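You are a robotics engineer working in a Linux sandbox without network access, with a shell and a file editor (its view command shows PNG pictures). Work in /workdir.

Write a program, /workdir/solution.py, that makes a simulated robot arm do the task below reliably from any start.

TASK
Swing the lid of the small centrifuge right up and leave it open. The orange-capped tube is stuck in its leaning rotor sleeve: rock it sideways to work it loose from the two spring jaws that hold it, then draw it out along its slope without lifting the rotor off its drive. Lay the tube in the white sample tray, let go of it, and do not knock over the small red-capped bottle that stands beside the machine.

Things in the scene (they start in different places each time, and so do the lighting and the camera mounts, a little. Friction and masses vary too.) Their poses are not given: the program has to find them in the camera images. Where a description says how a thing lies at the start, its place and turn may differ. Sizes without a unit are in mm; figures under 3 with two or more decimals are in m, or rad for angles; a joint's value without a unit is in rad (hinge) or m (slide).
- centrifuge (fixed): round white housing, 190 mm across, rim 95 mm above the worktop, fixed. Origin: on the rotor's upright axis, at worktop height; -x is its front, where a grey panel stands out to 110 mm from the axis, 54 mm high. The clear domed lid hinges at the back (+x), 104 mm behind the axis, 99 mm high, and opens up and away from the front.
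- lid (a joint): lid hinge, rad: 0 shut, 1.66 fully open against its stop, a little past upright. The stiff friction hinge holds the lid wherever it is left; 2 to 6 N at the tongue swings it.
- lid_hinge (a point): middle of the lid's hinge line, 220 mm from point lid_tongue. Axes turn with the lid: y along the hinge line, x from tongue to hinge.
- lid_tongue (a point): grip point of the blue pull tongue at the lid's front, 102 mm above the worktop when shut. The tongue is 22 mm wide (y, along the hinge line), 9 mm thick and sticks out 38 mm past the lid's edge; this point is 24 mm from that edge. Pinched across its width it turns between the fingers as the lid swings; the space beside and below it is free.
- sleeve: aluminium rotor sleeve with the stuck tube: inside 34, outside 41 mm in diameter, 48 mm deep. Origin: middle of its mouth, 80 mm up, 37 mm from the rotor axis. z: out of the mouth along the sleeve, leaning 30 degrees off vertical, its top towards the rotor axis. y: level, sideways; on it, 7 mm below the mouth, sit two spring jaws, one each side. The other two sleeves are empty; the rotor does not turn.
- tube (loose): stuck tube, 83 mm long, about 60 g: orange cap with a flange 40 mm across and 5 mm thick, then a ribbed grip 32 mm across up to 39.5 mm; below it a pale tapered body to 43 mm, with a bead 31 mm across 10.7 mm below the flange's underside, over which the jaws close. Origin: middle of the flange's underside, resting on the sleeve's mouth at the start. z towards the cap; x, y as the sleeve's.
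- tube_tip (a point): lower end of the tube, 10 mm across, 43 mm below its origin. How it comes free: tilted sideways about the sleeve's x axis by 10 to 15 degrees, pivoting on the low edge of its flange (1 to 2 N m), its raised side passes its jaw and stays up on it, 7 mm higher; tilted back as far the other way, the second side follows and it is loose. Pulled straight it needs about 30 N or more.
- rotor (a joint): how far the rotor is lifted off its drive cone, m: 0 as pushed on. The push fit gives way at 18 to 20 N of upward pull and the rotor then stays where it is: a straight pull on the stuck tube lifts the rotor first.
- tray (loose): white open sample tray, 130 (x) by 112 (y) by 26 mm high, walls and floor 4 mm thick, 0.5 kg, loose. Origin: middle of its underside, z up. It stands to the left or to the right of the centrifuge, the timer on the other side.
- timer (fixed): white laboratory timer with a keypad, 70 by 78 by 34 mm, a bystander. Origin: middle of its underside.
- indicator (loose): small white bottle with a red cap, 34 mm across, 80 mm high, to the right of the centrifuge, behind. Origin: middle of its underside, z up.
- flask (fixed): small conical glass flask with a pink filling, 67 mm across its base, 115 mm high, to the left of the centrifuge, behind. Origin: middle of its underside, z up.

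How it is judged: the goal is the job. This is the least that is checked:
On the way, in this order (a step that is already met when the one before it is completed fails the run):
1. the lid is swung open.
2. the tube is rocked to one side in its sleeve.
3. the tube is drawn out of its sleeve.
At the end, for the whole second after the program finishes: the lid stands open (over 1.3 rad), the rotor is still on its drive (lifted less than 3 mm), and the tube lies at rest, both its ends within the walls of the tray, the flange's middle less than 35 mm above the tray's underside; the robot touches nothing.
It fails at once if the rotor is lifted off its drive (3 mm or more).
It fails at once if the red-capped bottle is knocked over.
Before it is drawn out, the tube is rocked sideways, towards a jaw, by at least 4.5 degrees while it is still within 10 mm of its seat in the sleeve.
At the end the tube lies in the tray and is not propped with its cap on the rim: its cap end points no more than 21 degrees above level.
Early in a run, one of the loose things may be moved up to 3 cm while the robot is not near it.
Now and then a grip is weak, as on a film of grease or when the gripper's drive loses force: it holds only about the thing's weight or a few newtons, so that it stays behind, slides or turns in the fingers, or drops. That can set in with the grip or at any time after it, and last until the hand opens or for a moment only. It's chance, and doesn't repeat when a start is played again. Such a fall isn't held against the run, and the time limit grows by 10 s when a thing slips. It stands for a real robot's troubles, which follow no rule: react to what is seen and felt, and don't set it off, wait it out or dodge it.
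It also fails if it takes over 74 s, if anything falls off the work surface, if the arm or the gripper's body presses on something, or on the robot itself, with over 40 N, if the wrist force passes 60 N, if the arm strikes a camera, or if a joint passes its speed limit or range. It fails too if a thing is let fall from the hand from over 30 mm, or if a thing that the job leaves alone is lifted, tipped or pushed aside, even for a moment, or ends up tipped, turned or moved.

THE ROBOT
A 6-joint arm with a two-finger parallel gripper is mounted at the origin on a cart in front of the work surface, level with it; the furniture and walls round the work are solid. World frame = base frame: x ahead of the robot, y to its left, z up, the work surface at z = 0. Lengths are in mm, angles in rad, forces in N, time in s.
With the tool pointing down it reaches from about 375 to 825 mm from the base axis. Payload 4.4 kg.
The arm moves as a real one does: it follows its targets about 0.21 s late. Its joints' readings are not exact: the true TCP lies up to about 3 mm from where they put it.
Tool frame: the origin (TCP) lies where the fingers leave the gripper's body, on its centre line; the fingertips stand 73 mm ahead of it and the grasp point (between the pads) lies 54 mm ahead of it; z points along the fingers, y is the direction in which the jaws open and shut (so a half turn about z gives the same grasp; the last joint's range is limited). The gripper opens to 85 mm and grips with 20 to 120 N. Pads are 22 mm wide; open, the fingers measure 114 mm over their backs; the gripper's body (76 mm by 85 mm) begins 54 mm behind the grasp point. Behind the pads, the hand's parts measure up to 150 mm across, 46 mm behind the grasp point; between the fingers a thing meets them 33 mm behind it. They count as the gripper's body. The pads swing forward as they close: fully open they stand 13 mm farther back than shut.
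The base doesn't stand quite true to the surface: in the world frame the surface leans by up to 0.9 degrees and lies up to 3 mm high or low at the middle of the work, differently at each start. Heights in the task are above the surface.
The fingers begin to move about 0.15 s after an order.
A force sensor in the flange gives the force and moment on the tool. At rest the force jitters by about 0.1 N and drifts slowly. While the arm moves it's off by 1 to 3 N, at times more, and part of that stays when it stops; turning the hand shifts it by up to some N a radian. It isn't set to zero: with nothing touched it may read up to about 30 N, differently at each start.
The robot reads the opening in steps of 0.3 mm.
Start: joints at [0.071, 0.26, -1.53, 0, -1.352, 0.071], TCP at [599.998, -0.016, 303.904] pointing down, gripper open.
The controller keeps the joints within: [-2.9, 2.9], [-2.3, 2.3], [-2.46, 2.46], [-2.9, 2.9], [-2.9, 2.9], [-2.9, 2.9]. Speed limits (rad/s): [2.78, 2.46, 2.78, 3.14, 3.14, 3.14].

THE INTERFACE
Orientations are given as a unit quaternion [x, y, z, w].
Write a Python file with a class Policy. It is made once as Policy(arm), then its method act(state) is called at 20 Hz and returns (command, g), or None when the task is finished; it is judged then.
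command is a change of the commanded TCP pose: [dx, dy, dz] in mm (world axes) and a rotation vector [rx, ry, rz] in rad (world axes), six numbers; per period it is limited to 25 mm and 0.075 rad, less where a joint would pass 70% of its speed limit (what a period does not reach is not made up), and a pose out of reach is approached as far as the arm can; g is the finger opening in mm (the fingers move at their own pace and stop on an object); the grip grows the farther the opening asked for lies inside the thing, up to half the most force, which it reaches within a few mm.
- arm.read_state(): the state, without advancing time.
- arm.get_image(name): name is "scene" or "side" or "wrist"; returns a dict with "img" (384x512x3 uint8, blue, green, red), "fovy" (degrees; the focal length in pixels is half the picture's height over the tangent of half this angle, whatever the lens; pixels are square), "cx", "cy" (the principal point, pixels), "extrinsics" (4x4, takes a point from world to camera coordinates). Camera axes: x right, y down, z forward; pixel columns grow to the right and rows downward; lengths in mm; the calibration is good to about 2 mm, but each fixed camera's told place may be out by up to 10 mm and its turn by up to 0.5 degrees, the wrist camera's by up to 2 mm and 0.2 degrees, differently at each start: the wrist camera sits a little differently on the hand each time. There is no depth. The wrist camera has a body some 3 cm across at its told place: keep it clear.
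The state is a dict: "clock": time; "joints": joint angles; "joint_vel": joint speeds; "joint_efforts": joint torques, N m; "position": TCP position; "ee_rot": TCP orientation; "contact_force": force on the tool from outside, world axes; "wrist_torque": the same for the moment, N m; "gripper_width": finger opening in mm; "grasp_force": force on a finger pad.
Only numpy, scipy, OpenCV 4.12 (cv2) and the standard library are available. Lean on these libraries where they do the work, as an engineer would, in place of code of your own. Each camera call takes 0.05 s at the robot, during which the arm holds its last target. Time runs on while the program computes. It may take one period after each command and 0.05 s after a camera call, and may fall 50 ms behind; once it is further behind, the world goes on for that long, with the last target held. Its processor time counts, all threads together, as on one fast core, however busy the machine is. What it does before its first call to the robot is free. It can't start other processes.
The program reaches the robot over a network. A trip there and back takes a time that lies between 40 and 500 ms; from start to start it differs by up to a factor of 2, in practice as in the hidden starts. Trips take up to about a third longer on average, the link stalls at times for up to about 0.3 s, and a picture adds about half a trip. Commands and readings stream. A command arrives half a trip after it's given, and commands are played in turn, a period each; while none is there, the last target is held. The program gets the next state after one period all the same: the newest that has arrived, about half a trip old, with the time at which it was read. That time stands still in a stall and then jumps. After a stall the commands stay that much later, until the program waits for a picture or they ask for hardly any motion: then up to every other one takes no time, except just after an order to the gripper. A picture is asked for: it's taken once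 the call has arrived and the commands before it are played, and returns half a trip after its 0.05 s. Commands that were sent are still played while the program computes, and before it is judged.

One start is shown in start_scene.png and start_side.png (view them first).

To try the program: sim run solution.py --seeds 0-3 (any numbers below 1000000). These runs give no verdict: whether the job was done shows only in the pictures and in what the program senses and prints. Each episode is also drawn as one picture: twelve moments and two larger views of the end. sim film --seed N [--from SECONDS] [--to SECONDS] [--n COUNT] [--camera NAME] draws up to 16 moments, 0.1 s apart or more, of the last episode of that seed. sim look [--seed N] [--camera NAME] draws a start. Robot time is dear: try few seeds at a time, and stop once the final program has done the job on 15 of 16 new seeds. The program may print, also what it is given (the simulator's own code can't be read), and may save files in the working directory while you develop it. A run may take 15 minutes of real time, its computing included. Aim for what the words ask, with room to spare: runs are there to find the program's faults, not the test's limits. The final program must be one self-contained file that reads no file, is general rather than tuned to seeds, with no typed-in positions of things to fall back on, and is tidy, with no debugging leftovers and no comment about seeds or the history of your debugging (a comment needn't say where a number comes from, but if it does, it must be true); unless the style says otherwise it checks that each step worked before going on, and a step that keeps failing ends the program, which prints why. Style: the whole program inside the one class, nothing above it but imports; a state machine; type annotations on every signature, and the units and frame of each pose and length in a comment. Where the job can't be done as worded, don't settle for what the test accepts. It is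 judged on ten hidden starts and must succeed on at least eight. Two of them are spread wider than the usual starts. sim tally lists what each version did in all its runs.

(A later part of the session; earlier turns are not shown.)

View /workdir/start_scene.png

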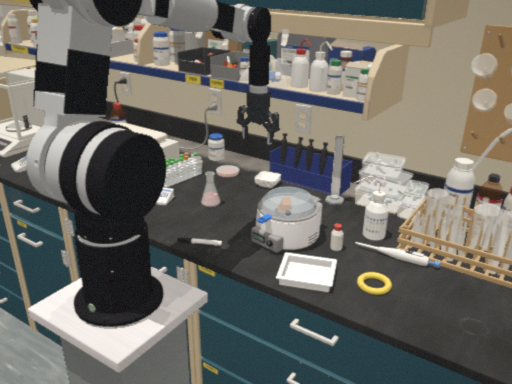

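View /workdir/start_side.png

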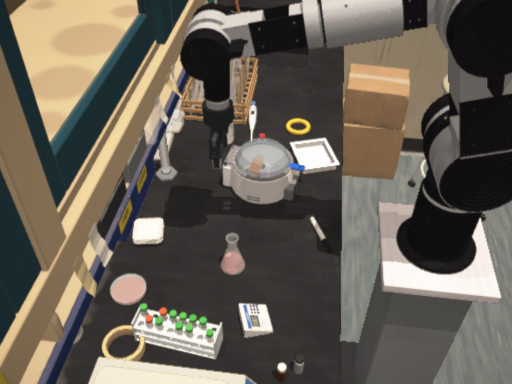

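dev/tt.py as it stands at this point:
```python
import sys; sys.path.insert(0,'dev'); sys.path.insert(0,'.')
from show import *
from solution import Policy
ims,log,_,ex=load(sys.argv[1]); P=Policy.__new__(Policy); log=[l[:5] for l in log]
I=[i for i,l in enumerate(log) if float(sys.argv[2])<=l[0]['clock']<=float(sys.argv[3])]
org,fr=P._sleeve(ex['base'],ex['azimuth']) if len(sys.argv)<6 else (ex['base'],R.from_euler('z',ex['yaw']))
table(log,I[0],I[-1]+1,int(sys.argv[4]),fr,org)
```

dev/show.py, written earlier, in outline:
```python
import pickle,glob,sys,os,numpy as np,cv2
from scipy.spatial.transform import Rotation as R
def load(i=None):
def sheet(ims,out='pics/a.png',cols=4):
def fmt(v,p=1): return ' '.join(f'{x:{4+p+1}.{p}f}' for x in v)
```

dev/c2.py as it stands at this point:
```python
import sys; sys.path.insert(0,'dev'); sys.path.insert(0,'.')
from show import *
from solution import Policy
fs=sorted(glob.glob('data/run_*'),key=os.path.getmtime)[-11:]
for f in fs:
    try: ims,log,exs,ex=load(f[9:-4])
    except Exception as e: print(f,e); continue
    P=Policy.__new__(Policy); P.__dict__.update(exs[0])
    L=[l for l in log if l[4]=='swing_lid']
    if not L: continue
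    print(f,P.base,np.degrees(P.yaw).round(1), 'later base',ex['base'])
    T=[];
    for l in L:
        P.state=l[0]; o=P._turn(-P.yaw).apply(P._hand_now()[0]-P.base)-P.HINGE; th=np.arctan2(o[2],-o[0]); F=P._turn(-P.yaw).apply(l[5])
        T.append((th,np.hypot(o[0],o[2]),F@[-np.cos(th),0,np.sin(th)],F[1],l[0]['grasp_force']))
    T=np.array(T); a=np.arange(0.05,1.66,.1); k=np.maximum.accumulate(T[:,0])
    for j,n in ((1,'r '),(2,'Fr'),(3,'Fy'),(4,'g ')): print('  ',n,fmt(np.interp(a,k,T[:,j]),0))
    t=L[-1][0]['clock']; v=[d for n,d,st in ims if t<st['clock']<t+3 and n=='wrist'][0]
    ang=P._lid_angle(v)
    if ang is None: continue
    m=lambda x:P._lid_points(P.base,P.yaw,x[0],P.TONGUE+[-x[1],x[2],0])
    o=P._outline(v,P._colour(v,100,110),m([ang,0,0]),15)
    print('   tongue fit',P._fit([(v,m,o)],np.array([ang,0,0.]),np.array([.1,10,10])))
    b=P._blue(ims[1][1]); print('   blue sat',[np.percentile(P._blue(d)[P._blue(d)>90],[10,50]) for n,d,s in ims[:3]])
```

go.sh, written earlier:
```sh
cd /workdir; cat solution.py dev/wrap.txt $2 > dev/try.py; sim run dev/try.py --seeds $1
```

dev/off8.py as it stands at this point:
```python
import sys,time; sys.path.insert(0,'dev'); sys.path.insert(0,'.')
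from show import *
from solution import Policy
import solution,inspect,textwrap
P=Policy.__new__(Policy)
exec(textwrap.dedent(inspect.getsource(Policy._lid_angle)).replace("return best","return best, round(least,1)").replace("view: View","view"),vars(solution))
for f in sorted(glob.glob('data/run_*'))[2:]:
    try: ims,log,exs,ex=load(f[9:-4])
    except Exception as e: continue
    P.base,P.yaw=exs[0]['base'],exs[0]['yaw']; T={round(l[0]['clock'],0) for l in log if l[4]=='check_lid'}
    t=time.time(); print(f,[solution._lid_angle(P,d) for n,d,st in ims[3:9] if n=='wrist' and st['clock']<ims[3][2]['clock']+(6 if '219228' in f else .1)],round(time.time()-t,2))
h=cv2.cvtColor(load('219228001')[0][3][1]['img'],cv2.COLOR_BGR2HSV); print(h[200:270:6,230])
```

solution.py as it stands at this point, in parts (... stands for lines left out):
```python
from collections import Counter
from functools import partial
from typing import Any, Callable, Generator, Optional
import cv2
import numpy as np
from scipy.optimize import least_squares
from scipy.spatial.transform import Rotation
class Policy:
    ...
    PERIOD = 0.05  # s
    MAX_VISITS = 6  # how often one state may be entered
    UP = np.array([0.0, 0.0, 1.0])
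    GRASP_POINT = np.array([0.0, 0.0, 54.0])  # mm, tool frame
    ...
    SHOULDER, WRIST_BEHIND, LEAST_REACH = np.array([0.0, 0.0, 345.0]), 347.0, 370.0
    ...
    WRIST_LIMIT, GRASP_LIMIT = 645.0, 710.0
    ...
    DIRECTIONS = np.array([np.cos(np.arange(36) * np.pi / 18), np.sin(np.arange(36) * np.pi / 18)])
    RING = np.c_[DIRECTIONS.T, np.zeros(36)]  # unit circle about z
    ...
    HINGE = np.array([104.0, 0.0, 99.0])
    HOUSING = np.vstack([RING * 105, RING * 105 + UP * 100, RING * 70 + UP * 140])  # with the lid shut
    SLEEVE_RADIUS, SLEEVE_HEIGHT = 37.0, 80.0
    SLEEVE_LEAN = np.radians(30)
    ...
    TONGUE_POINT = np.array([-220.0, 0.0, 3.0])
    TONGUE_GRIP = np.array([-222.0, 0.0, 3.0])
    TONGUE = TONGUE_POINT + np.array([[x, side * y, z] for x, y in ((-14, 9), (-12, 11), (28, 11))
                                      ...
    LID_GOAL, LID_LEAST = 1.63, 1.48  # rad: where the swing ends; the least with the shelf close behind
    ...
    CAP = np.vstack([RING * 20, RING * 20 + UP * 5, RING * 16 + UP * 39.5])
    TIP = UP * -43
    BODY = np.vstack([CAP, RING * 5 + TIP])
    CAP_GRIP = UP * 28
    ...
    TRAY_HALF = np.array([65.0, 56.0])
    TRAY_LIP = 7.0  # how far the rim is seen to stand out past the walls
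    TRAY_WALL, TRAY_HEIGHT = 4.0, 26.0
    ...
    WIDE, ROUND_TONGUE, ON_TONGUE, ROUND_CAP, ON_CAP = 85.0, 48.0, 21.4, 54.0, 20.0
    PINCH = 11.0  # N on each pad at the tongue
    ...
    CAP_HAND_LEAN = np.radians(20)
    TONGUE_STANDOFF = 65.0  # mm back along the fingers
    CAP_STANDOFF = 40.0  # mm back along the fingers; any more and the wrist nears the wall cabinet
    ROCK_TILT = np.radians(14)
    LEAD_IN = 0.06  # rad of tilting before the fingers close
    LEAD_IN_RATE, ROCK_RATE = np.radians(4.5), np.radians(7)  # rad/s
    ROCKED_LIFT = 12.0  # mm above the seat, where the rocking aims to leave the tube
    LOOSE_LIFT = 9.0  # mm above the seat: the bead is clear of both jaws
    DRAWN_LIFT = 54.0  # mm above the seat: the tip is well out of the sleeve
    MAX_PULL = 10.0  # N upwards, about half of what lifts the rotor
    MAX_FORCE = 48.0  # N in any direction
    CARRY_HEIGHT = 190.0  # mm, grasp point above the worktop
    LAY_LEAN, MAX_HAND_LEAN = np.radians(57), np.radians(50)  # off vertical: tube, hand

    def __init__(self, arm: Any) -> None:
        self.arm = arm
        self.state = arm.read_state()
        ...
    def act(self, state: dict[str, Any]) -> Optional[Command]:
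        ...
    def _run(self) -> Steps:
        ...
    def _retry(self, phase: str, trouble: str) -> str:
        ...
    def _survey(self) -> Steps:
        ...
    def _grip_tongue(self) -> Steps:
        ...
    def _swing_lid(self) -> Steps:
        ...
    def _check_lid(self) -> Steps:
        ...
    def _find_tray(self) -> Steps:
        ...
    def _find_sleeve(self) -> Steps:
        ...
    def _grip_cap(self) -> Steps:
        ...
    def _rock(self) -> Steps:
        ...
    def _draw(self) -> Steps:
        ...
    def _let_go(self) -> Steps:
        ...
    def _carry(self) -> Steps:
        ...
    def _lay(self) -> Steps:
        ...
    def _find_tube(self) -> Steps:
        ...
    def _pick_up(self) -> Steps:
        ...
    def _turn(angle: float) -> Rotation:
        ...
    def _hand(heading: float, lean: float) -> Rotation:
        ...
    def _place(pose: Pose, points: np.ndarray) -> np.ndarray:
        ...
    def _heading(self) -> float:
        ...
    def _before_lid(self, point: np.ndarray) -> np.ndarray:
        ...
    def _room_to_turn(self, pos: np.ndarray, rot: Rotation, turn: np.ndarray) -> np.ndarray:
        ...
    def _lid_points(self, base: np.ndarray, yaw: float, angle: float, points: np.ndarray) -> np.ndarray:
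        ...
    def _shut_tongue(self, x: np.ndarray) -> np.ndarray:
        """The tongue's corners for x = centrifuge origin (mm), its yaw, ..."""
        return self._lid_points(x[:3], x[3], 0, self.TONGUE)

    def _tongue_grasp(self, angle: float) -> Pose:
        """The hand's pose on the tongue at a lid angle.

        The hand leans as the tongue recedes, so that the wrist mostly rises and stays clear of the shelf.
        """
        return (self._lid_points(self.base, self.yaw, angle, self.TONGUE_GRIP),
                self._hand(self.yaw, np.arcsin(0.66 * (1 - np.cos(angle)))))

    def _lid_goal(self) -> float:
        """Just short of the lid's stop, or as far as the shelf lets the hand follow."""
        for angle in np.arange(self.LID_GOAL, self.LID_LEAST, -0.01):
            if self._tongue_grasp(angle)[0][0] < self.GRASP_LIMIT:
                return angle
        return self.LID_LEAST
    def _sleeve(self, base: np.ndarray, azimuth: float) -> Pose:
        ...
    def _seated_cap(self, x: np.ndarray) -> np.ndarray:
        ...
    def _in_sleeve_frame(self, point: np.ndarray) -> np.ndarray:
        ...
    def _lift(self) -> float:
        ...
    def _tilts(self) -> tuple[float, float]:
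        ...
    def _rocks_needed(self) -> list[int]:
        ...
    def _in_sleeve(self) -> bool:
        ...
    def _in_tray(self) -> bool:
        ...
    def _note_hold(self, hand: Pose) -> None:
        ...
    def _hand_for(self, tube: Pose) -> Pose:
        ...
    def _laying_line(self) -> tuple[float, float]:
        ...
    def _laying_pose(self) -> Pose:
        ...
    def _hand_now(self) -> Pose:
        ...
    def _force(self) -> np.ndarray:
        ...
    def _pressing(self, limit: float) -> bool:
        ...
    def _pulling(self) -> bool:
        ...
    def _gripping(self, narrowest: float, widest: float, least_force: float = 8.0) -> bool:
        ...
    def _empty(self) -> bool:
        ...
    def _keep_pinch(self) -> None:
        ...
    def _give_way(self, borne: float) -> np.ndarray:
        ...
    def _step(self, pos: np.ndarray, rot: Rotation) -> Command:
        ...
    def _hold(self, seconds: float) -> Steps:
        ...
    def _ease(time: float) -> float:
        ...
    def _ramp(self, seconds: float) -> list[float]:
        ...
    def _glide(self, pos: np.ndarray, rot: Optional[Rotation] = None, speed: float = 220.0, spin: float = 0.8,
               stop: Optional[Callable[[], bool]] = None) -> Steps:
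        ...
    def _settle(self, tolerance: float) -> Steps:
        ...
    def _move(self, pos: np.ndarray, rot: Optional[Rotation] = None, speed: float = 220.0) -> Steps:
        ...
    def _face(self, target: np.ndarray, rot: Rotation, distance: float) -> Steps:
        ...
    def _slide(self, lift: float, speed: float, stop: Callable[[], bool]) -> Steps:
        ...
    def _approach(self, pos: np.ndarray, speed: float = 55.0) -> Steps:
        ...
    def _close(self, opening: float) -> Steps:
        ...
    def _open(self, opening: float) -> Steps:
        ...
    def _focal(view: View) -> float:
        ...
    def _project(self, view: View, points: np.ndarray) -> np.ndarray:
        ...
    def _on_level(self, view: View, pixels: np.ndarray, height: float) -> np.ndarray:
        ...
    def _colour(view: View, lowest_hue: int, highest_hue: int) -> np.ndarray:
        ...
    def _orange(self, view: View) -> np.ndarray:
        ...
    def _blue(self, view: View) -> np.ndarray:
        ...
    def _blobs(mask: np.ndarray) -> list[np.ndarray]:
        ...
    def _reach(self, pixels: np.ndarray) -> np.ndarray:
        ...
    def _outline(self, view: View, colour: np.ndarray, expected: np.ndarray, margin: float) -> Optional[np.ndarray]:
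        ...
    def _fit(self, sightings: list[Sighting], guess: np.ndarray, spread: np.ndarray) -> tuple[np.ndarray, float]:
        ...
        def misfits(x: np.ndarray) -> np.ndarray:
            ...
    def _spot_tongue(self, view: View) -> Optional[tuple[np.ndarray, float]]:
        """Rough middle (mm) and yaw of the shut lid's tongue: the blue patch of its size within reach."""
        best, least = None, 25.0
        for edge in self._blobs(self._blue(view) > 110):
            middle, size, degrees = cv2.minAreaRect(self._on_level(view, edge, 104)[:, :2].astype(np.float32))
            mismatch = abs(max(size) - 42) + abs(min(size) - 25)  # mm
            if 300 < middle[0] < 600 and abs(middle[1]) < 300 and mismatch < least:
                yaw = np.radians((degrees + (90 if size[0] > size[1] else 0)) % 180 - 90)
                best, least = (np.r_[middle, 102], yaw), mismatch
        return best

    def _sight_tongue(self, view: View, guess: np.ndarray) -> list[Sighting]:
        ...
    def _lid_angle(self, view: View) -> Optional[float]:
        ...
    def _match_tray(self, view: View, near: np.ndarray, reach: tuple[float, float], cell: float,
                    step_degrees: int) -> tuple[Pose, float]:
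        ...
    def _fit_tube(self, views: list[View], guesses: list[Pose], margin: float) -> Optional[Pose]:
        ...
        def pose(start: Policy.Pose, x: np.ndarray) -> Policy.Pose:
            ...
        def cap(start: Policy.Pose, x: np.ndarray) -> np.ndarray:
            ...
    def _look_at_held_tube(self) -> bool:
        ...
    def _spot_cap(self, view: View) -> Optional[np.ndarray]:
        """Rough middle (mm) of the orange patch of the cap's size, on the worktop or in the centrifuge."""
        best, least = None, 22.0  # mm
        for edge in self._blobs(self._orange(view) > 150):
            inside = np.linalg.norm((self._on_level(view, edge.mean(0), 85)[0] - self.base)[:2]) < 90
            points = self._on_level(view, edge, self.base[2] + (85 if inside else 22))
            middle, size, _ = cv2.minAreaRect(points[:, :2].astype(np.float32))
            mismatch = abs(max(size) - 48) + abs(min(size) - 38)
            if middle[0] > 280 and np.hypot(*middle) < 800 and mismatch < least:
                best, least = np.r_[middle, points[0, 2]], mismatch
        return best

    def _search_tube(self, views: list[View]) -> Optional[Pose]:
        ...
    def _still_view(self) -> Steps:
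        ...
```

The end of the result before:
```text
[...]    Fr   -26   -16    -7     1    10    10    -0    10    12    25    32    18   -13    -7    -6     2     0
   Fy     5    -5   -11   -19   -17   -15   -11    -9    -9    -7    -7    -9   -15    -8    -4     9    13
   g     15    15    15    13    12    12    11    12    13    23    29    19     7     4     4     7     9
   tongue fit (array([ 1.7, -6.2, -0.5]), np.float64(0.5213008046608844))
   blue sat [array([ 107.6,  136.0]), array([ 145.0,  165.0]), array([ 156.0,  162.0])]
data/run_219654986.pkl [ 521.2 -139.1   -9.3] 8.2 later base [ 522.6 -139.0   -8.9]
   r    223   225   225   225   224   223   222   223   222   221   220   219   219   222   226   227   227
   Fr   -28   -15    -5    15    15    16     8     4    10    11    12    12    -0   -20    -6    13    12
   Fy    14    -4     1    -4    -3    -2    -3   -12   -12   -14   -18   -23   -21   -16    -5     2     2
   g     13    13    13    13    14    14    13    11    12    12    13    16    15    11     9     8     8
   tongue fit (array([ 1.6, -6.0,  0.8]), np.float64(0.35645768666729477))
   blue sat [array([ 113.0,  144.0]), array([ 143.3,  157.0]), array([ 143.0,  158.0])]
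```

```bash
cd /workdir && python3 dev/tt.py 219654985 35.6 48.2 5; python3 dev/tt.py 219654985 28.9 31.2 2
```

```text
35.64 cmd    0.6    0.6   28.7   0.0 | err    1.7   -1.2    0.7 rot    1.4   -0.2    0.0 | F    0.0   -0.2    0.2 M    0.00    0.00    0.00 | w 54.1 g 0 grip_cap
35.89 cmd    0.6    1.2   29.1  -1.1 | err    0.2   -0.6   -0.5 rot    0.4   -0.1   -0.0 | F   -0.3    0.2   -0.4 M    0.01    0.01   -0.01 | w 50.5 g 0 grip_cap
36.14 cmd    0.6    1.9   29.5  -2.5 | err    0.7   -1.0   -0.1 rot   -0.8   -0.1   -0.0 | F   -0.3    0.6   -2.7 M    0.13   -0.05   -0.03 | w 30.6 g 59 rock
36.39 cmd    0.5    2.7   29.9  -4.0 | err    0.6   -1.1   -0.3 rot   -2.0   -0.1    0.0 | F    1.2    1.4   -0.6 M    0.69   -0.33   -0.06 | w 30.6 g 60 rock
36.64 cmd    0.4    3.4   30.2  -5.3 | err    0.6   -0.9   -0.1 rot   -3.5   -0.3    0.0 | F    0.8   -1.1   -9.1 M    0.47   -0.52   -0.01 | w 30.6 g 60 rock
36.89 cmd    0.4    3.8   30.1  -6.1 | err    0.5   -0.3    0.3 rot   -4.9   -0.4    0.1 | F    0.8   -1.5  -10.7 M    0.40   -0.47    0.01 | w 30.6 g 60 rock
37.14 cmd    0.3    4.2   30.1  -6.8 | err    0.6   -0.1    0.6 rot   -5.9   -0.5    0.1 | F    0.8   -0.6   -9.2 M    0.53   -0.40   -0.01 | w 30.6 g 60 rock
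37.39 cmd    0.2    5.1   30.5  -8.3 | err    0.5   -0.9    0.1 rot   -6.6   -0.6    0.1 | F    3.6    8.4    8.8 M    2.29   -0.41   -0.25 | w 30.6 g 62 rock
37.63 cmd    0.2    6.1   31.1  -9.8 | err    0.5   -1.3   -0.2 rot   -7.8   -0.7    0.1 | F    2.5    5.9    5.7 M    1.91   -0.30   -0.22 | w 30.6 g 62 rock
37.89 cmd    0.1    7.0   31.6 -11.3 | err    0.6   -1.7    0.3 rot   -9.4   -0.9    0.1 | F    0.1    4.8    5.7 M    0.66    0.25   -0.24 | w 30.6 g 62 rock
38.14 cmd    0.1    7.8   31.9 -12.8 | err    0.6   -1.7    0.3 rot  -10.9   -1.1    0.1 | F    0.4    2.3    5.1 M    0.28    0.16   -0.16 | w 30.6 g 61 rock
38.39 cmd    0.1    8.3   32.2 -13.8 | err    0.6   -1.3    0.3 rot  -12.4   -1.2    0.2 | F   -0.2    0.8    5.3 M   -0.11    0.20   -0.14 | w 30.6 g 61 rock
38.64 cmd    0.1    8.0   32.4 -13.4 | err    0.6   -0.1    0.5 rot  -13.6   -1.4    0.2 | F   -2.9   -8.6   -1.6 M   -1.60    0.57   -0.05 | w 30.6 g 61 rock
38.88 cmd    0.0    7.3   32.8 -12.5 | err    0.7    0.5    0.4 rot  -13.7   -1.4    0.2 | F   -3.5   -9.2   -2.6 M   -1.69    0.65   -0.06 | w 30.6 g 61 rock
39.14 cmd   -0.0    6.6   32.9 -11.9 | err    0.7    2.6    0.3 rot  -13.2   -1.3    0.8 | F   -4.3  -14.3   -9.7 M   -2.46    0.58    0.08 | w 30.6 g 60 rock
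39.38 cmd   -0.1    5.9   32.8 -11.4 | err    0.8    1.5    0.6 rot  -12.5   -1.3    0.7 | F   -2.7  -11.1   -4.2 M   -2.14    0.43    0.08 | w 30.6 g 61 rock
39.64 cmd   -0.1    5.1   33.1 -10.4 | err    0.8    2.7    0.2 rot  -12.0   -1.3    0.8 | F   -2.6  -13.1   -9.7 M   -2.35    0.37    0.12 | w 30.6 g 61 rock
39.79 cmd   -0.2    4.6   33.2 -10.0 | err    0.8    2.3    0.6 rot  -11.4   -1.3    0.7 | F   -3.0  -11.8   -7.5 M   -2.17    0.47    0.09 | w 30.6 g 61 rock
40.14 cmd   -0.2    3.6   34.0  -8.3 | err    0.8    2.7   -0.4 rot  -10.7   -1.2    0.7 | F   -1.7   -7.6   -0.8 M   -1.68    0.30    0.06 | w 30.6 g 62 rock
40.39 cmd   -0.2    2.2   34.7  -6.3 | err    0.8    3.8   -0.6 rot   -9.9   -1.2    0.7 | F   -1.5  -11.1   -7.0 M   -2.16    0.20    0.15 | w 30.6 g 61 rock
40.64 cmd   -0.1    0.9   35.2  -4.4 | err    0.7    3.7   -0.5 rot   -8.2   -1.2    0.7 | F    0.7   -9.7   -5.8 M   -1.98   -0.19    0.19 | w 30.6 g 61 rock
40.89 cmd   -0.1   -0.6   36.3  -2.1 | err    0.8    3.4   -0.6 rot   -6.4   -1.2    0.6 | F    0.5   -5.3    8.0 M   -1.24    0.01    0.12 | w 30.6 g 63 rock
41.13 cmd   -0.1   -2.1   37.3   0.4 | err    0.7    4.4   -1.1 rot   -4.3   -1.2    0.6 | F    1.2   -4.5    5.6 M   -1.08    0.01    0.11 | w 30.6 g 62 rock
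41.38 cmd   -0.1   -3.5   38.1   2.8 | err    0.5    4.0   -1.5 rot   -1.6   -1.3    0.2 | F   -0.9    0.6   -0.4 M    0.04    0.06   -0.03 | w 30.6 g 62 rock
41.64 cmd   -0.0   -4.8   39.0   5.2 | err   -0.1    2.9   -1.7 rot    1.0   -1.3   -0.0 | F    2.3    4.6    5.5 M    0.99   -0.38   -0.14 | w 30.6 g 62 rock
41.89 cmd   -0.0   -6.0   39.3   7.4 | err    0.0    2.3   -0.9 rot    3.4   -1.3   -0.0 | F   -0.4    1.2   -0.6 M    0.16    0.05   -0.02 | w 30.6 g 62 rock
42.14 cmd   -0.0   -7.2   39.2   9.4 | err    0.2    1.9    0.2 rot    5.7   -1.4   -0.1 | F   -0.9    1.3   -1.1 M    0.18    0.07   -0.00 | w 30.6 g 62 rock
42.39 cmd   -0.0   -8.2   39.0  11.2 | err    0.4    1.5    0.6 rot    7.9   -1.4   -0.1 | F   -0.9    1.0   -0.6 M    0.09    0.05    0.01 | w 30.6 g 62 rock
42.64 cmd   -0.0   -9.0   38.9  12.6 | err    0.4    1.2    0.6 rot    9.8   -1.4   -0.1 | F   -1.1    1.0   -0.4 M   -0.05    0.05    0.05 | w 30.6 g 62 rock
42.89 cmd   -0.0   -9.6   38.8  13.6 | err    0.4    0.9    0.6 rot   11.5   -1.4   -0.1 | F   -0.6    1.0    0.6 M   -0.05    0.06    0.05 | w 30.6 g 62 rock
43.14 cmd   -0.0   -9.9   38.7  14.1 | err    0.4    0.5    0.5 rot   12.8   -1.4   -0.1 | F   -0.2    1.1    0.8 M    0.06    0.07    0.04 | w 30.6 g 62 rock
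43.38 cmd   -0.0   -9.9   38.7  14.2 | err    0.4    0.0    0.4 rot   13.7   -1.4   -0.2 | F   -0.0    1.8    1.7 M    0.19    0.08    0.04 | w 30.6 g 62 rock
43.64 cmd   -0.0   -9.4   38.8  13.4 | err    0.4   -0.7    0.3 rot   14.1   -1.4   -0.2 | F   -0.4    2.3    2.5 M    0.37    0.10    0.03 | w 30.6 g 62 rock
43.89 cmd   -0.0   -8.6   38.9  11.9 | err    0.5   -1.6    0.2 rot   14.1   -1.4   -0.2 | F   -0.8    2.8    1.9 M    0.50    0.12    0.01 | w 30.6 g 62 rock
44.14 cmd   -0.0   -7.2   39.4   9.9 | err   -0.6   -3.1    0.1 rot   13.0   -1.5   -0.3 | F    1.4    8.8    4.0 M    1.72   -0.18   -0.20 | w 30.6 g 62 rock
44.39 cmd   -0.0   -5.7   39.6   7.7 | err   -0.9   -3.7    0.5 rot   11.3   -1.6   -0.4 | F   -0.7    8.4   -0.2 M    1.64    0.16   -0.14 | w 30.6 g 62 rock
44.64 cmd   -0.1   -4.3   39.7   5.4 | err    0.3   -3.7    0.3 rot    9.2   -1.8   -0.5 | F   -1.4    7.0   -0.6 M    1.34    0.19   -0.10 | w 30.6 g 62 rock
44.89 cmd   -0.1   -3.0   39.8   3.3 | err    0.7   -3.5    0.5 rot    6.9   -1.8   -0.5 | F   -0.5    7.0   -1.0 M    1.37    0.02   -0.13 | w 30.6 g 62 rock
45.14 cmd   -0.1   -1.9   39.8   1.6 | err    0.7   -3.3    0.7 rot    4.7   -1.8   -0.5 | F   -0.2    5.1    4.0 M    0.83    0.14   -0.09 | w 30.6 g 63 rock
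45.39 cmd   -0.1   -1.2   39.9   0.5 | err    0.5   -3.7    1.1 rot    2.6   -1.6   -0.3 | F   -0.2    2.5    4.5 M    0.53    0.11   -0.07 | w 30.6 g 63 rock
45.64 cmd   -0.1   -1.0   39.9   0.2 | err    0.7   -0.9    0.6 rot    1.1   -1.5   -0.1 | F   -0.5    0.3    0.1 M    0.01    0.05   -0.01 | w 30.6 g 62 rock
45.89 cmd   -0.1   -1.0   40.0   0.2 | err    0.7   -0.3    0.5 rot    0.4   -1.4    0.0 | F   -0.8   -0.3    0.3 M    0.01    0.04   -0.02 | w 30.6 g 62 draw
46.31 cmd    1.0   -1.0   42.1   0.5 | err   -1.1   -0.2   -2.0 rot    0.2   -1.3   -0.0 | F    0.1    0.2    0.2 M    0.01    0.02   -0.02 | w 30.6 g 62 draw
46.56 cmd    2.5   -1.0   44.9   0.8 | err   -3.6    0.8   -4.9 rot    0.2    0.1   -0.1 | F    9.6   -2.0   11.0 M   -0.29   -1.51    0.04 | w 30.6 g 64 draw
46.81 cmd    3.1   -1.0   46.3   0.9 | err   -0.6    0.7   -0.7 rot    0.5    2.6    0.2 | F   -0.5   -0.2   -0.6 M    0.01   -0.01   -0.01 | w 30.6 g 62 draw
47.06 cmd    3.1   -1.0   55.0   0.9 | err    1.2   -0.6   -8.2 rot    0.8    4.0    0.3 | F   -0.0    0.5   -0.3 M    0.01   -0.03   -0.01 | w 30.6 g 62 draw
47.31 cmd    3.1   -1.0   69.5   0.9 | err   -1.4    2.9  -21.3 rot    1.3    4.6    0.2 | F   -0.1    0.1   -0.2 M   -0.00   -0.01   -0.01 | w 30.6 g 62 draw
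47.56 cmd    3.1   -1.0   81.5   0.9 | err    1.1    0.6  -17.0 rot    1.0    4.4    0.2 | F    0.3    0.5   -0.1 M   -0.00   -0.02   -0.01 | w 30.6 g 62 draw
47.81 cmd    3.1   -1.0   84.0   0.9 | err    1.8   -1.1   -4.7 rot    0.7    4.3    0.2 | F   -0.3    0.2   -0.4 M   -0.00   -0.01   -0.01 | w 30.6 g 62 draw
28.93 cmd    0.5    1.1   28.9   0.0 | err    0.4   -0.7   -0.4 rot    1.5   -0.1   -0.0 | F    0.4   -0.3    0.1 M    0.00    0.00    0.00 | w 54.1 g 0 grip_cap
29.02 cmd    0.5    1.3   29.0  -0.5 | err    0.1   -0.6   -0.6 rot    1.1   -0.0   -0.0 | F    0.3   -0.5   -0.1 M    0.00    0.01   -0.01 | w 45.6 g 0 grip_cap
29.12 cmd    0.5    1.6   29.2  -1.0 | err    0.3   -0.9   -0.4 rot    0.6   -0.1   -0.0 | F    2.4   -0.1   11.1 M    0.17   -0.00   -0.02 | w 31.1 g 38 rock
29.23 cmd    0.4    1.9   29.4  -1.6 | err    0.6   -1.0   -0.1 rot    0.2   -0.1   -0.0 | F    0.4    0.4   -3.2 M    0.18   -0.04   -0.03 | w 30.6 g 59 rock
29.32 cmd    0.4    2.2   29.5  -2.2 | err    0.6   -1.0   -0.2 rot   -0.3   -0.1   -0.0 | F    1.1    0.4   -3.5 M    0.22   -0.19   -0.02 | w 30.6 g 60 rock
29.43 cmd    0.4    2.6   29.7  -2.8 | err    0.5   -1.1   -0.3 rot   -0.8   -0.1    0.0 | F    1.2    1.5   -2.0 M    0.59   -0.26   -0.05 | w 30.6 g 60 rock
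29.52 cmd    0.4    2.9   29.9  -3.4 | err    0.5   -1.1   -0.4 rot   -1.3   -0.1    0.0 | F    1.8    1.2   -3.6 M    0.79   -0.37   -0.05 | w 30.6 g 60 rock
29.62 cmd    0.4    3.2   30.0  -4.0 | err    0.5   -1.0   -0.3 rot   -1.9   -0.2    0.0 | F    2.1    0.7   -6.6 M    0.65   -0.45   -0.02 | w 30.6 g 60 rock
29.73 cmd    0.3    3.4   30.0  -4.3 | err    0.5   -0.9   -0.1 rot   -2.5   -0.2    0.0 | F    1.4   -0.2  -10.1 M    0.51   -0.47    0.01 | w 30.6 g 60 rock
29.82 cmd    0.3    3.5   29.9  -4.4 | err    0.5   -0.6    0.1 rot   -3.1   -0.3    0.0 | F    1.5   -1.0  -10.5 M    0.46   -0.46    0.01 | w 30.6 g 60 rock
29.93 cmd    0.3    3.5   29.8  -4.4 | err    0.5   -0.2    0.4 rot   -3.7   -0.3    0.0 | F    0.7   -2.0  -12.7 M    0.38   -0.45    0.02 | w 30.6 g 60 rock
30.02 cmd    0.3    3.4   29.6  -4.4 | err    0.5    0.4    0.7 rot   -4.0   -0.4    0.1 | F    0.7   -2.0  -14.5 M    0.36   -0.41    0.03 | w 30.6 g 60 rock
30.12 cmd    0.2    3.4   29.4  -4.4 | err    0.6    0.6    0.9 rot   -4.2   -0.4    0.1 | F    1.2   -1.3  -12.4 M    0.44   -0.39    0.01 | w 30.6 g 60 rock
30.23 cmd    0.2    3.7   29.5  -4.9 | err    0.5    0.4    0.8 rot   -4.3   -0.4    0.1 | F    1.7    0.9   -6.4 M    0.85   -0.37   -0.06 | w 30.6 g 61 rock
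30.32 cmd    0.2    4.0   29.6  -5.5 | err    0.6   -0.0    0.6 rot   -4.4   -0.4    0.1 | F    1.4    4.3   -2.6 M    1.44   -0.28   -0.16 | w 30.6 g 62 rock
30.43 cmd    0.2    4.4   29.8  -6.1 | err    0.5   -0.8    0.3 rot   -4.5   -0.4    0.1 | F    2.3    8.6    9.1 M    2.27   -0.08   -0.26 | w 30.6 g 63 rock
30.52 cmd    0.2    4.8   30.3  -6.7 | err    0.3   -1.5   -0.2 rot   -4.8   -0.4    0.0 | F    5.2   12.4   22.9 M    3.07   -0.24   -0.30 | w 30.6 g 65 rock
30.62 cmd    0.3    5.3   30.7  -7.3 | err    0.3   -1.7   -0.5 rot   -5.2   -0.4    0.1 | F    3.2    9.9   16.5 M    2.73   -0.08   -0.28 | w 30.6 g 64 rock
30.73 cmd    0.2    5.7   30.9  -7.9 | err    0.4   -1.6   -0.5 rot   -5.8   -0.5    0.0 | F    2.2    5.6    3.9 M    1.74   -0.13   -0.16 | w 30.6 g 64 rock
30.82 cmd    0.2    5.8   31.0  -8.2 | err    0.4   -2.1   -0.2 rot   -6.5   -0.6    0.1 | F   -0.0   -3.9   -0.3 M   -0.29   -0.00    0.05 | w 33.3 g 5 let_go
30.93 cmd    0.2    5.8   31.0  -8.2 | err    0.7   -2.0    0.4 rot   -7.2   -0.6    0.1 | F    0.2   -4.2    0.4 M   -0.50    0.03    0.06 | w 33.6 g 5 let_go
31.02 cmd    0.2    5.8   31.0  -8.2 | err    0.9   -1.7    0.9 rot   -7.8   -0.7    0.1 | F    0.1   -8.1    0.5 M   -1.19    0.03    0.18 | w 34.1 g 5 let_go
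31.12 cmd    0.2    5.8   31.0  -8.2 | err    0.9   -0.6    1.1 rot   -8.0   -0.8    0.1 | F    0.2   -0.9   -1.1 M   -0.05   -0.01   -0.03 | w 41.2 g 1 let_go
```

```bash
cd /workdir && python3 - <<'E'
s=open('solution.py').read()
def r(a,b):
    global s
    assert s.count(a)==1,a
    s=s.replace(a,b)
r('''        The hand leans as the tongue recedes, so that the wrist mostly rises and stays clear of the shelf.
        """
        return (self._lid_points(self.base, self.yaw, angle, self.TONGUE_GRIP),
''','''        The hand leans as the tongue recedes, so that the wrist mostly rises and stays clear of the shelf.
        Where the moving arm sags inside its arc the grip is aimed farther out, or the pads would wedge.
        """
        outward = np.interp(angle, [0.5, 1.2, 1.6], [0.0, 7.0, 1.0])  # mm
        return (self._lid_points(self.base, self.yaw, angle, self.TONGUE_GRIP - [outward, 0, 0]),
''')
r("MAX_FORCE = 48.0","MAX_FORCE = 44.0")
r('''        best, least = None, 25.0
        for edge in self._blobs(self._blue(view) > 110):
            middle, size, degrees = cv2.minAreaRect(self._on_level(view, edge, 104)[:, :2].astype(np.float32))
            mismatch = abs(max(size) - 42) + abs(min(size) - 25)  # mm
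            if 300 < middle[0] < 600 and abs(middle[1]) < 300 and mismatch < least:
                yaw = np.radians((degrees + (90 if size[0] > size[1] else 0)) % 180 - 90)
                best, least = (np.r_[middle, 102], yaw), mismatch
        return best
''','''        best, least = None, 25.0  # mm
        for saturation in (110, 80):  # glare pales the colours
            for edge in self._blobs(self._blue(view) > saturation):
                middle, size, degrees = cv2.minAreaRect(self._on_level(view, edge, 104)[:, :2].astype(np.float32))
                mismatch = abs(max(size) - 42) + abs(min(size) - 25)
                if 300 < middle[0] < 600 and abs(middle[1]) < 300 and mismatch < least:
                    yaw = np.radians((degrees + (90 if size[0] > size[1] else 0)) % 180 - 90)
                    best, least = (np.r_[middle, 102], yaw), mismatch
            if least < 12:
                break
        return best
''')
r('''        for edge in self._blobs(self._orange(view) > 150):
            inside = np.linalg.norm((self._on_level(view, edge.mean(0), 85)[0] - self.base)[:2]) < 90
            points = self._on_level(view, edge, self.base[2] + (85 if inside else 22))
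            middle, size, _ = cv2.minAreaRect(points[:, :2].astype(np.float32))
            mismatch = abs(max(size) - 48) + abs(min(size) - 38)
            if middle[0] > 280 and np.hypot(*middle) < 800 and mismatch < least:
                best, least = np.r_[middle, points[0, 2]], mismatch
        return best
''','''        for saturation in (150, 115, 85):  # glare pales the colours
            for edge in self._blobs(self._orange(view) > saturation):
                inside = np.linalg.norm((self._on_level(view, edge.mean(0), 85)[0] - self.base)[:2]) < 90
                points = self._on_level(view, edge, self.base[2] + (85 if inside else 22))
                middle, size, _ = cv2.minAreaRect(points[:, :2].astype(np.float32))
                mismatch = abs(max(size) - 48) + abs(min(size) - 38)
                if middle[0] > 280 and np.hypot(*middle) < 800 and mismatch < least:
                    best, least = np.r_[middle, points[0, 2]], mismatch
            if least < 12:
                break
        return best
''')
open('solution.py','w').write(s)
E
cat > dev/c3.py <<'E'
import sys; sys.path.insert(0,'dev'); sys.path.insert(0,'.')
from show import *
from solution import Policy
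import time
fs=sorted(glob.glob('data/run_*'),key=os.path.getmtime)[-20:]
for f in fs:
    try: ims,log,exs,ex=load(f[9:-4])
    except Exception as e: continue
    P=Policy.__new__(Policy); P.__dict__.update(ex)
    T=[l[0]['clock'] for l in log if l[4]=='find_tube']
    tg=P._lid_points(P.base,P.yaw,0,P.TONGUE_POINT+[7,0,0])
    s=[P._spot_tongue(d) for n,d,st in ims[:2]]
    print(f[9:-4],'tongue err',[None if x is None else (x[0]-tg)[:2].round().tolist() for x in s], 'tube',P._place(P.tube,P.UP*20)[:2])
    if T:
        V=[(n,d) for n,d,st in ims if st['clock']>T[0]][:7]
        t=time.process_time(); S=[P._spot_cap(d) for n,d in V]; t=time.process_time()-t
        print('    ',[(n[0],None if x is None else x[:2].round().tolist()) for (n,d),x in zip(V,S)], round(t/max(len(V),1),3))
        if '654986' in f:
            P.tube=P._search_tube([V[4][1],V[5][1]]); print(P.tube[0],P._in_tray())
E
python3 dev/c3.py
```

```text
216897899 tongue err [[18.0, 19.0], [2.0, 0.0]] tube [ 464.6 -227.0]
     [('w', [464.0, -228.0]), ('w', [464.0, -228.0]), ('w', [465.0, -228.0])] 0.003
216898070 tongue err [[2.0, -2.0], [3.0, 2.0]] tube [ 426.4  295.0]
     [('w', [425.0, 298.0]), ('w', [425.0, 298.0]), ('w', [426.0, 298.0])] 0.004
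216898158 tongue err [[4.0, -4.0], [4.0, -0.0]] tube [ 466.9  257.7]
     [('w', [466.0, 260.0]), ('w', [466.0, 260.0]), ('w', [466.0, 258.0])] 0.003
216898864 tongue err [[5.0, 3.0], [1.0, 0.0]] tube [ 362.8  311.9]
     [('w', [360.0, 316.0]), ('w', [359.0, 318.0]), ('w', [358.0, 317.0]), ('w', [360.0, 316.0]), ('w', [360.0, 316.0]), ('w', [364.0, 315.0])] 0.004
217367367 tongue err [[3.0, 1.0], [2.0, -0.0]] tube [ 414.5    9.8]
     [('w', [415.0, 9.0]), ('w', [415.0, 9.0]), ('w', [415.0, 9.0])] 0.003
217490832 tongue err [[4.0, 2.0], [-1.0, 1.0]] tube [ 434.2 -343.4]
     [('w', [433.0, -345.0]), ('w', [433.0, -345.0]), ('w', [434.0, -344.0])] 0.004
217646607 tongue err [[8.0, 2.0], [1.0, 0.0]] tube [ 328.4  251.3]
     [('w', [328.0, 253.0]), ('w', [327.0, 253.0]), ('w', [328.0, 252.0])] 0.004
217915651 tongue err [[3.0, 1.0], [2.0, -0.0]] tube [ 414.2   17.4]
     [('w', [414.0, 16.0]), ('w', [415.0, 17.0]), ('w', [414.0, 17.0])] 0.003
218056037 tongue err [[0.0, -19.0], [3.0, 0.0]] tube [ 473.1  327.0]
     [('w', [473.0, 329.0]), ('w', [473.0, 329.0]), ('w', [473.0, 328.0])] 0.004
218206302 tongue err [[6.0, 28.0], [1.0, -0.0]] tube [599.9  -9.1]
218632804 tongue err [[3.0, 1.0], [3.0, -0.0]] tube [ 392.7 -220.2]
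     [('w', [417.0, 11.0]), ('w', [417.0, 11.0]), ('w', [417.0, 11.0]), ('w', None), ('w', [392.0, -221.0]), ('w', [392.0, -221.0]), ('w', [393.0, -221.0])] 0.006
218834636 tongue err [[6.0, 28.0], [2.0, 0.0]] tube [599.8  -9.0]
219077629 tongue err [[6.0, 28.0], [2.0, 0.0]] tube [588.5 -28.3]
     [('w', [569.0, -83.0]), ('w', [569.0, -83.0]), ('w', [571.0, -91.0]), ('w', [570.0, -89.0]), ('w', [570.0, -89.0]), ('s', [578.0, -33.0]), ('w', [572.0, -82.0])] 0.009
219228001 tongue err [[-0.0, -14.0], [2.0, 0.0]] tube [ 0.0  0.0]
219229385 tongue err [[13.0, -12.0], [1.0, 2.0]] tube [ 455.5 -298.7]
     [('w', [455.0, -301.0]), ('w', [455.0, -301.0]), ('s', [468.0, -320.0]), ('w', [455.0, -299.0]), ('w', [456.0, -299.0]), ('w', [456.0, -298.0])] 0.007
219492443 tongue err [[0.0, -14.0], [3.0, -0.0]] tube [ 354.9  239.6]
     [('w', [354.0, 241.0]), ('w', [354.0, 241.0]), ('w', [355.0, 240.0])] 0.003
219654989 tongue err [[9.0, 3.0], [3.0, 0.0]] tube [ 475.9  282.9]
     [('w', [476.0, 287.0]), ('w', [476.0, 287.0]), ('w', [477.0, 284.0])] 0.004
219655170 tongue err [[8.0, -7.0], [4.0, 1.0]] tube [ 449.3  269.7]
     [('w', [449.0, 270.0]), ('w', [449.0, 271.0]), ('w', [449.0, 270.0])] 0.004
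219654985 tongue err [[4.0, -18.0], [5.0, -1.0]] tube [ 472.8  294.5]
     [('w', [472.0, 296.0]), ('w', [472.0, 296.0]), ('w', [473.0, 295.0])] 0.004
219654986 tongue err [[-1.0, 13.0], [3.0, 1.0]] tube [ 407.8 -351.0]
     [('w', [403.0, -359.0]), ('w', [400.0, -359.0]), ('s', [395.0, -356.0]), ('w', [403.0, -358.0]), ('w', [403.0, -358.0]), ('w', [404.0, -358.0]), ('w', [406.0, -356.0])] 0.008
[ 416.6 -342.2   13.0] True
```

```bash
cd /workdir && bash dev/go.sh 101,104,105,106 || bash dev/go.sh 104-106; sed -i 's/\[-11:\]/[-4:]/' dev/c2.py; python3 dev/c2.py | grep -v sat
```

```text
seed 101: ran (52.35 s, 0.59 s of it while the program computed)
  peaks (forces smoothed over 0.04 s; joint_speed as a share of its limit): {'wrist_N': 27.97, 'joint_speed': 0.53}
  printed:
    log 219955236
      [2.8] survey [ 574.44 -123.96   -7.49] yaw 2.3 az 51.8 [0.3, 0.41]
      [5.6] grip_tongue  
      [11.7] swing_lid |F|max 29 Fz -11.0..12.6  
      [14.8] check_lid lid 1.61 [('tray', [489.0, 236.0], 10, 0.99)]
      [17.1] find_tray  [('tray', [463.0, 252.0], 6, 0.96)]
      [21.6] find_sleeve [ 574.66 -124.85   -6.19] yaw 2.3 az 53.0 [0.31]
      [25.2] grip_cap |F|max 3 Fz -1.5..0.5 held [-0. -0.  0.] pitch 10 
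      [34.8] rock |F|max 19 Fz -11.5..17.4 tube@sleeve [ 0.83 -1.2  11.05] tilt 0.2 held [-1.   -0.33  0.61] pitch 12 [0.29, 0.29, 0.29]
      [36.9] draw |F|max 3 Fz -2.4..-0.9 tube@sleeve [-0.01  0.19 53.61] tilt -0.0 held [-1.   -0.48  0.92] pitch 11 [0.27, 0.27, 0.27]
      [40.8] carry  
      [47.2] lay |F|max 19 Fz -2.7..18.5 held [-1.34  0.02  0.96] pitch 12 [0.27, 0.27, 0.27]
    Done at 50.5 s: the lid is open and the tube lies in the tray.
      [50.5] find_tube tip [ 21.69 -33.53  25.44] top [-22.88  35.25  15.99] elev -6.6 [('tray', [463.0, 252.0], 6, 0.86), 1.87, 1.87, 0.48, 0.48, 1.82, 1.82, 2.34, 2.27]
seed 104: stopped at 84.00 s: out of time (84.0 s, 0.25 s of it while the program computed)
  peaks (forces smoothed over 0.04 s; joint_speed as a share of its limit): {'wrist_N': 36.01, 'joint_speed': 0.43}
  printed:
    log 219955149
      [2.6] survey [551.58  64.84  -4.53] yaw -8.7 az 42.7 [0.35, 0.34]
      [5.1] grip_tongue  
      [11.3] swing_lid |F|max 37 Fz -12.9..8.8  
      [13.8] check_lid lid 1.65 [('tray', [392.0, -350.0], 110, 0.85)]
      [16.4] find_tray  [('tray', [382.0, -352.0], 24, 0.98)]
      [20.8] find_sleeve [551.9   63.4   -2.42] yaw -8.7 az 46.2 [0.81]
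      [24.1] grip_cap |F|max 2 Fz -1.1..0.8 held [ 0. -0. -0.] pitch 10 
    33.6 s, rock: the tube has not risen with the hand.
      [33.6] rock |F|max 26 Fz -11.4..20.7 tube@sleeve [-0.74 -1.01  8.51] tilt -0.1 held [-1.8  -1.04  4.12] pitch 12 [0.27, 0.27, 0.27]
      [34.9] let_go tube@sleeve [-0.8   0.67 -0.01] tilt 3.0  [1.25]
      [38.8] grip_cap |F|max 8 Fz -0.8..6.6 held [0. 0. 0.] pitch 10 
    40.1 s, rock: the grip on the cap gave way.
      [40.1] rock |F|max 25 Fz 1.5..24.6 tube@sleeve [-0.8   0.67 -0.01] tilt 3.0 held [0. 0. 0.] pitch 10 
      [41.7] let_go tube@sleeve [ 5.42  0.64 16.88] tilt -3.6  [1.2]
      [44.7] grip_cap |F|max 2 Fz -0.5..1.4 held [-0. -0. -0.] pitch -7 
    45.0 s, rock: the grip on the cap gave way.
      [45.0] rock |F|max 2 Fz -0.2..1.5 tube@sleeve [ 5.42  0.64 16.88] tilt -3.6 held [-0. -0. -0.] pitch -7 
      [46.5] let_go tube@sleeve [ 5.14  0.44 15.92] tilt -3.9  [1.31]
      [49.5] grip_cap |F|max 2 Fz -0.6..1.4 held [0. 0. 0.] pitch -5 
    58.0 s, rock: the tube has not risen with the hand.
      [58.0] rock |F|max 15 Fz -0.8..12.9 tube@sleeve [0.61 0.57 6.98] tilt 1.0 held [-5.89  0.1  10.45] pitch 3 [1.43, 1.45, 1.43]
      [59.7] let_go tube@sleeve [-2.34  0.31  4.94] tilt -4.4  [0.21]
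      [63.1] grip_cap |F|max 2 Fz -0.7..1.4 held [0. 0. 0.] pitch 18 
    67.2 s, rock: the grip on the cap gave way.
      [67.2] rock |F|max 14 Fz -3.1..12.0 tube@sleeve [-2.34  0.31  4.94] tilt -4.4 held [0. 0. 0.] pitch 18 
      [69.0] let_go tube@sleeve [-3.84 -1.18  4.76] tilt 16.7  [0.2]
      [72.7] grip_cap |F|max 2 Fz -1.2..1.1 held [-0. -0.  0.] pitch 12 
      [80.1] rock |F|max 4 Fz -1.5..2.6 tube@sleeve [ 0.86  1.15 11.18] tilt 0.6 held [-0.64 -0.97  1.59] pitch 15 [0.26, 0.26, 0.26]
      [82.1] draw |F|max 1 Fz -1.3..-0.2 tube@sleeve [ 1.18 -0.7  53.38] tilt -0.3 held [-0.75 -0.78  2.17] pitch 16 [0.28, 0.28, 0.28]
seed 105: ran (61.17 s, 0.47 s of it while the program computed)
  peaks (forces smoothed over 0.04 s; joint_speed as a share of its limit): {'wrist_N': 31.41, 'joint_speed': 0.49}
  printed:
    log 219955320
      [2.5] survey [571.45  79.69  -3.19] yaw 0.4 az 54.8 [0.44, 0.45]
      [5.1] grip_tongue  
      [11.1] swing_lid |F|max 31 Fz -14.6..14.9  
      [14.1] check_lid lid 1.65 [('tray', [391.0, -275.0], 70, 0.9)]
      [16.6] find_tray  [('tray', [407.0, -227.0], 75, 0.93)]
      [21.0] find_sleeve [573.04  79.76  -4.46] yaw 0.4 az 58.1 [0.54]
      [24.8] grip_cap |F|max 4 Fz -1.2..1.1 held [ 0.  0. -0.] pitch 10 
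    32.4 s, rock: the grip on the cap gave way.
      [32.4] rock |F|max 32 Fz -13.3..28.4 tube@sleeve [0. 0. 0.] tilt 0.0 held [ 0.  0. -0.] pitch 10 
      [34.2] let_go tube@sleeve [-1.35 -1.09  7.9 ] tilt 17.9  [0.23]
      [38.1] grip_cap |F|max 3 Fz -1.7..1.5 held [-0.  0.  0.] pitch 14 
      [45.3] rock |F|max 12 Fz -2.4..8.6 tube@sleeve [ 0.87 -0.42 10.58] tilt 0.1 held [0.19 1.45 1.86] pitch 15 [0.29, 0.29, 0.29]
      [47.3] draw |F|max 13 Fz -2.7..3.0 tube@sleeve [ 0.92 -0.55 53.81] tilt 0.0 held [0.43 1.56 2.02] pitch 15 [0.26, 0.26, 0.26]
      [50.2] carry  
      [56.0] lay |F|max 17 Fz -2.7..17.0 held [-0.25  0.98  2.03] pitch 14 [0.28, 0.28, 0.28]
    Done at 59.4 s: the lid is open and the tube lies in the tray.
      [59.4] find_tube tip [ 33.05 -11.22  29.09] top [-46.41   9.9   22.36] elev -4.7 [('tray', [405.0, -229.0], 75, 0.83), 1.95, 2.38, 2.38, 1.87, 1.88, 0.63, 0.63, 1.95]
seed 106: ran (50.61 s, 0.55 s of it while the program computed)
  peaks (forces smoothed over 0.04 s; joint_speed as a share of its limit): {'wrist_N': 31.1, 'joint_speed': 0.39}
  printed:
    log 219955327
      [2.9] survey [556.62 -75.43  -4.78] yaw -0.8 az 44.7 [0.23, 0.44]
      [5.8] grip_tongue  
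      [12.0] swing_lid |F|max 32 Fz -23.0..11.0  
      [14.6] check_lid lid 1.66 [('tray', [437.0, -325.0], 150, 0.88)]
      [16.5] find_tray  [('tray', [459.0, -319.0], 150, 0.88)]
      [20.6] find_sleeve [556.34 -75.43  -3.92] yaw -0.8 az 45.9 [0.33]
      [24.1] grip_cap |F|max 3 Fz -1.7..1.5 held [0. 0. 0.] pitch 10 
      [33.5] rock |F|max 21 Fz -11.1..18.0 tube@sleeve [ 0.35 -0.46 10.3 ] tilt 0.3 held [-1.79 -0.3   1.89] pitch 14 [0.28, 0.28, 0.28]
      [35.8] draw |F|max 4 Fz -2.2..1.8 tube@sleeve [ 1.61 -1.44 54.65] tilt -0.2 held [-1.03  0.66  1.36] pitch 14 [0.26, 0.26, 0.25]
      [38.4] carry  
      [45.0] lay |F|max 19 Fz -1.9..17.7 held [-2.48 -0.86  3.4 ] pitch 14 [0.26, 0.26, 0.27]
    Done at 48.8 s: the lid is open and the tube lies in the tray.
      [48.8] find_tube tip [ 13.94 -27.25  25.  ] top [-28.23  42.98  15.23] elev -6.8 [('tray', [459.0, -317.0], 150, 0.85), 1.78, 2.18, 2.18, 2.18, 1.81, 0.53, 0.53, 0.53]
seed 101 drawn, picture: /workdir/pics/film_29_101.png
seed 104 drawn, picture: /workdir/pics/film_29_104.png
seed 105 drawn, picture: /workdir/pics/film_29_105.png
seed 106 drawn, picture: /workdir/pics/film_29_106.png
4 run
data/run_219955236.pkl [ 574.4 -124.0   -7.5] 2.3 later base [ 574.7 -124.9   -6.2]
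   r    222   223   224   224   223   223   223   223   223   223   222   222   222   226   228   227   227
   Fr   -28   -19    -7     6    15    14    -8     6     7    18    11    11    -7   -11     4     8    11
   Fy     1    16    16    17    18    18    12    10    11    12    10    10     9    12    13     1    -6
   g     16    16    15    13    13    13    11    12    12    13    11    10     7     7     7     7     9
   tongue fit (array([ 1.6, -4.7,  1.3]), np.float64(0.452585903964605))
data/run_219955327.pkl [556.6 -75.4  -4.8] -0.8 later base [556.3 -75.4  -3.9]
   r    222   223   224   224   223   223   223   225   225   226   227   227   228   233   236   236   235
   Fr   -28   -16    -6     9    13     6   -14    -5    -7    -6    -7    -8   -23   -20    -8    -1     1
   Fy    -7    -7    -6     1    12     9     5     1    -9    -9   -11   -10    -9    -7    -6    -7    -5
   g     15    15    15    14    13    12    10    11    11    12    13    13    11     9    10    10    10
   tongue fit (array([ 1.7, -4.6, -1.1]), np.float64(0.651696275577029))
data/run_219955320.pkl [571.5  79.7  -3.2] 0.4 later base [573.0  79.8  -4.5]
   r    222   223   223   223   222   222   223   224   224   224   225   225   227   231   232   232   231
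   Fr   -26   -21   -13    -3    12     5   -19    -9    -4    -4    -2    -7   -11    -7     0     6     4
   Fy    14    -2    -5    -1     3     4    12    15    18    17    14    12     4    -2    -9   -28   -12
   g     15    15    15    13    13    13    11    12    12    11    10     8     6     5     7    14     8
   tongue fit (array([ 1.7, -7.6,  0.7]), np.float64(0.4114237788619943))
data/run_219955149.pkl [551.6  64.8  -4.5] -8.7 later base [551.9  63.4  -2.4]
   r    223   224   224   224   224   223   223   223   224   225   226   227   230   232   234   234   233
   Fr   -31   -22   -11     2    13    14    -9    -6    -9    -8    -6   -11   -12    -7    -7     1     0
   Fy   -11    -9    -8    -8    -9    -9     3     4     2     8    10     5     5    10     9     9     7
   g     15    13    13    13    13    13    10    10     9     9     9     8     7     7     8     9    10
   tongue fit (array([ 1.7, -9.9,  0.9]), np.float64(0.5477070020098922))
```

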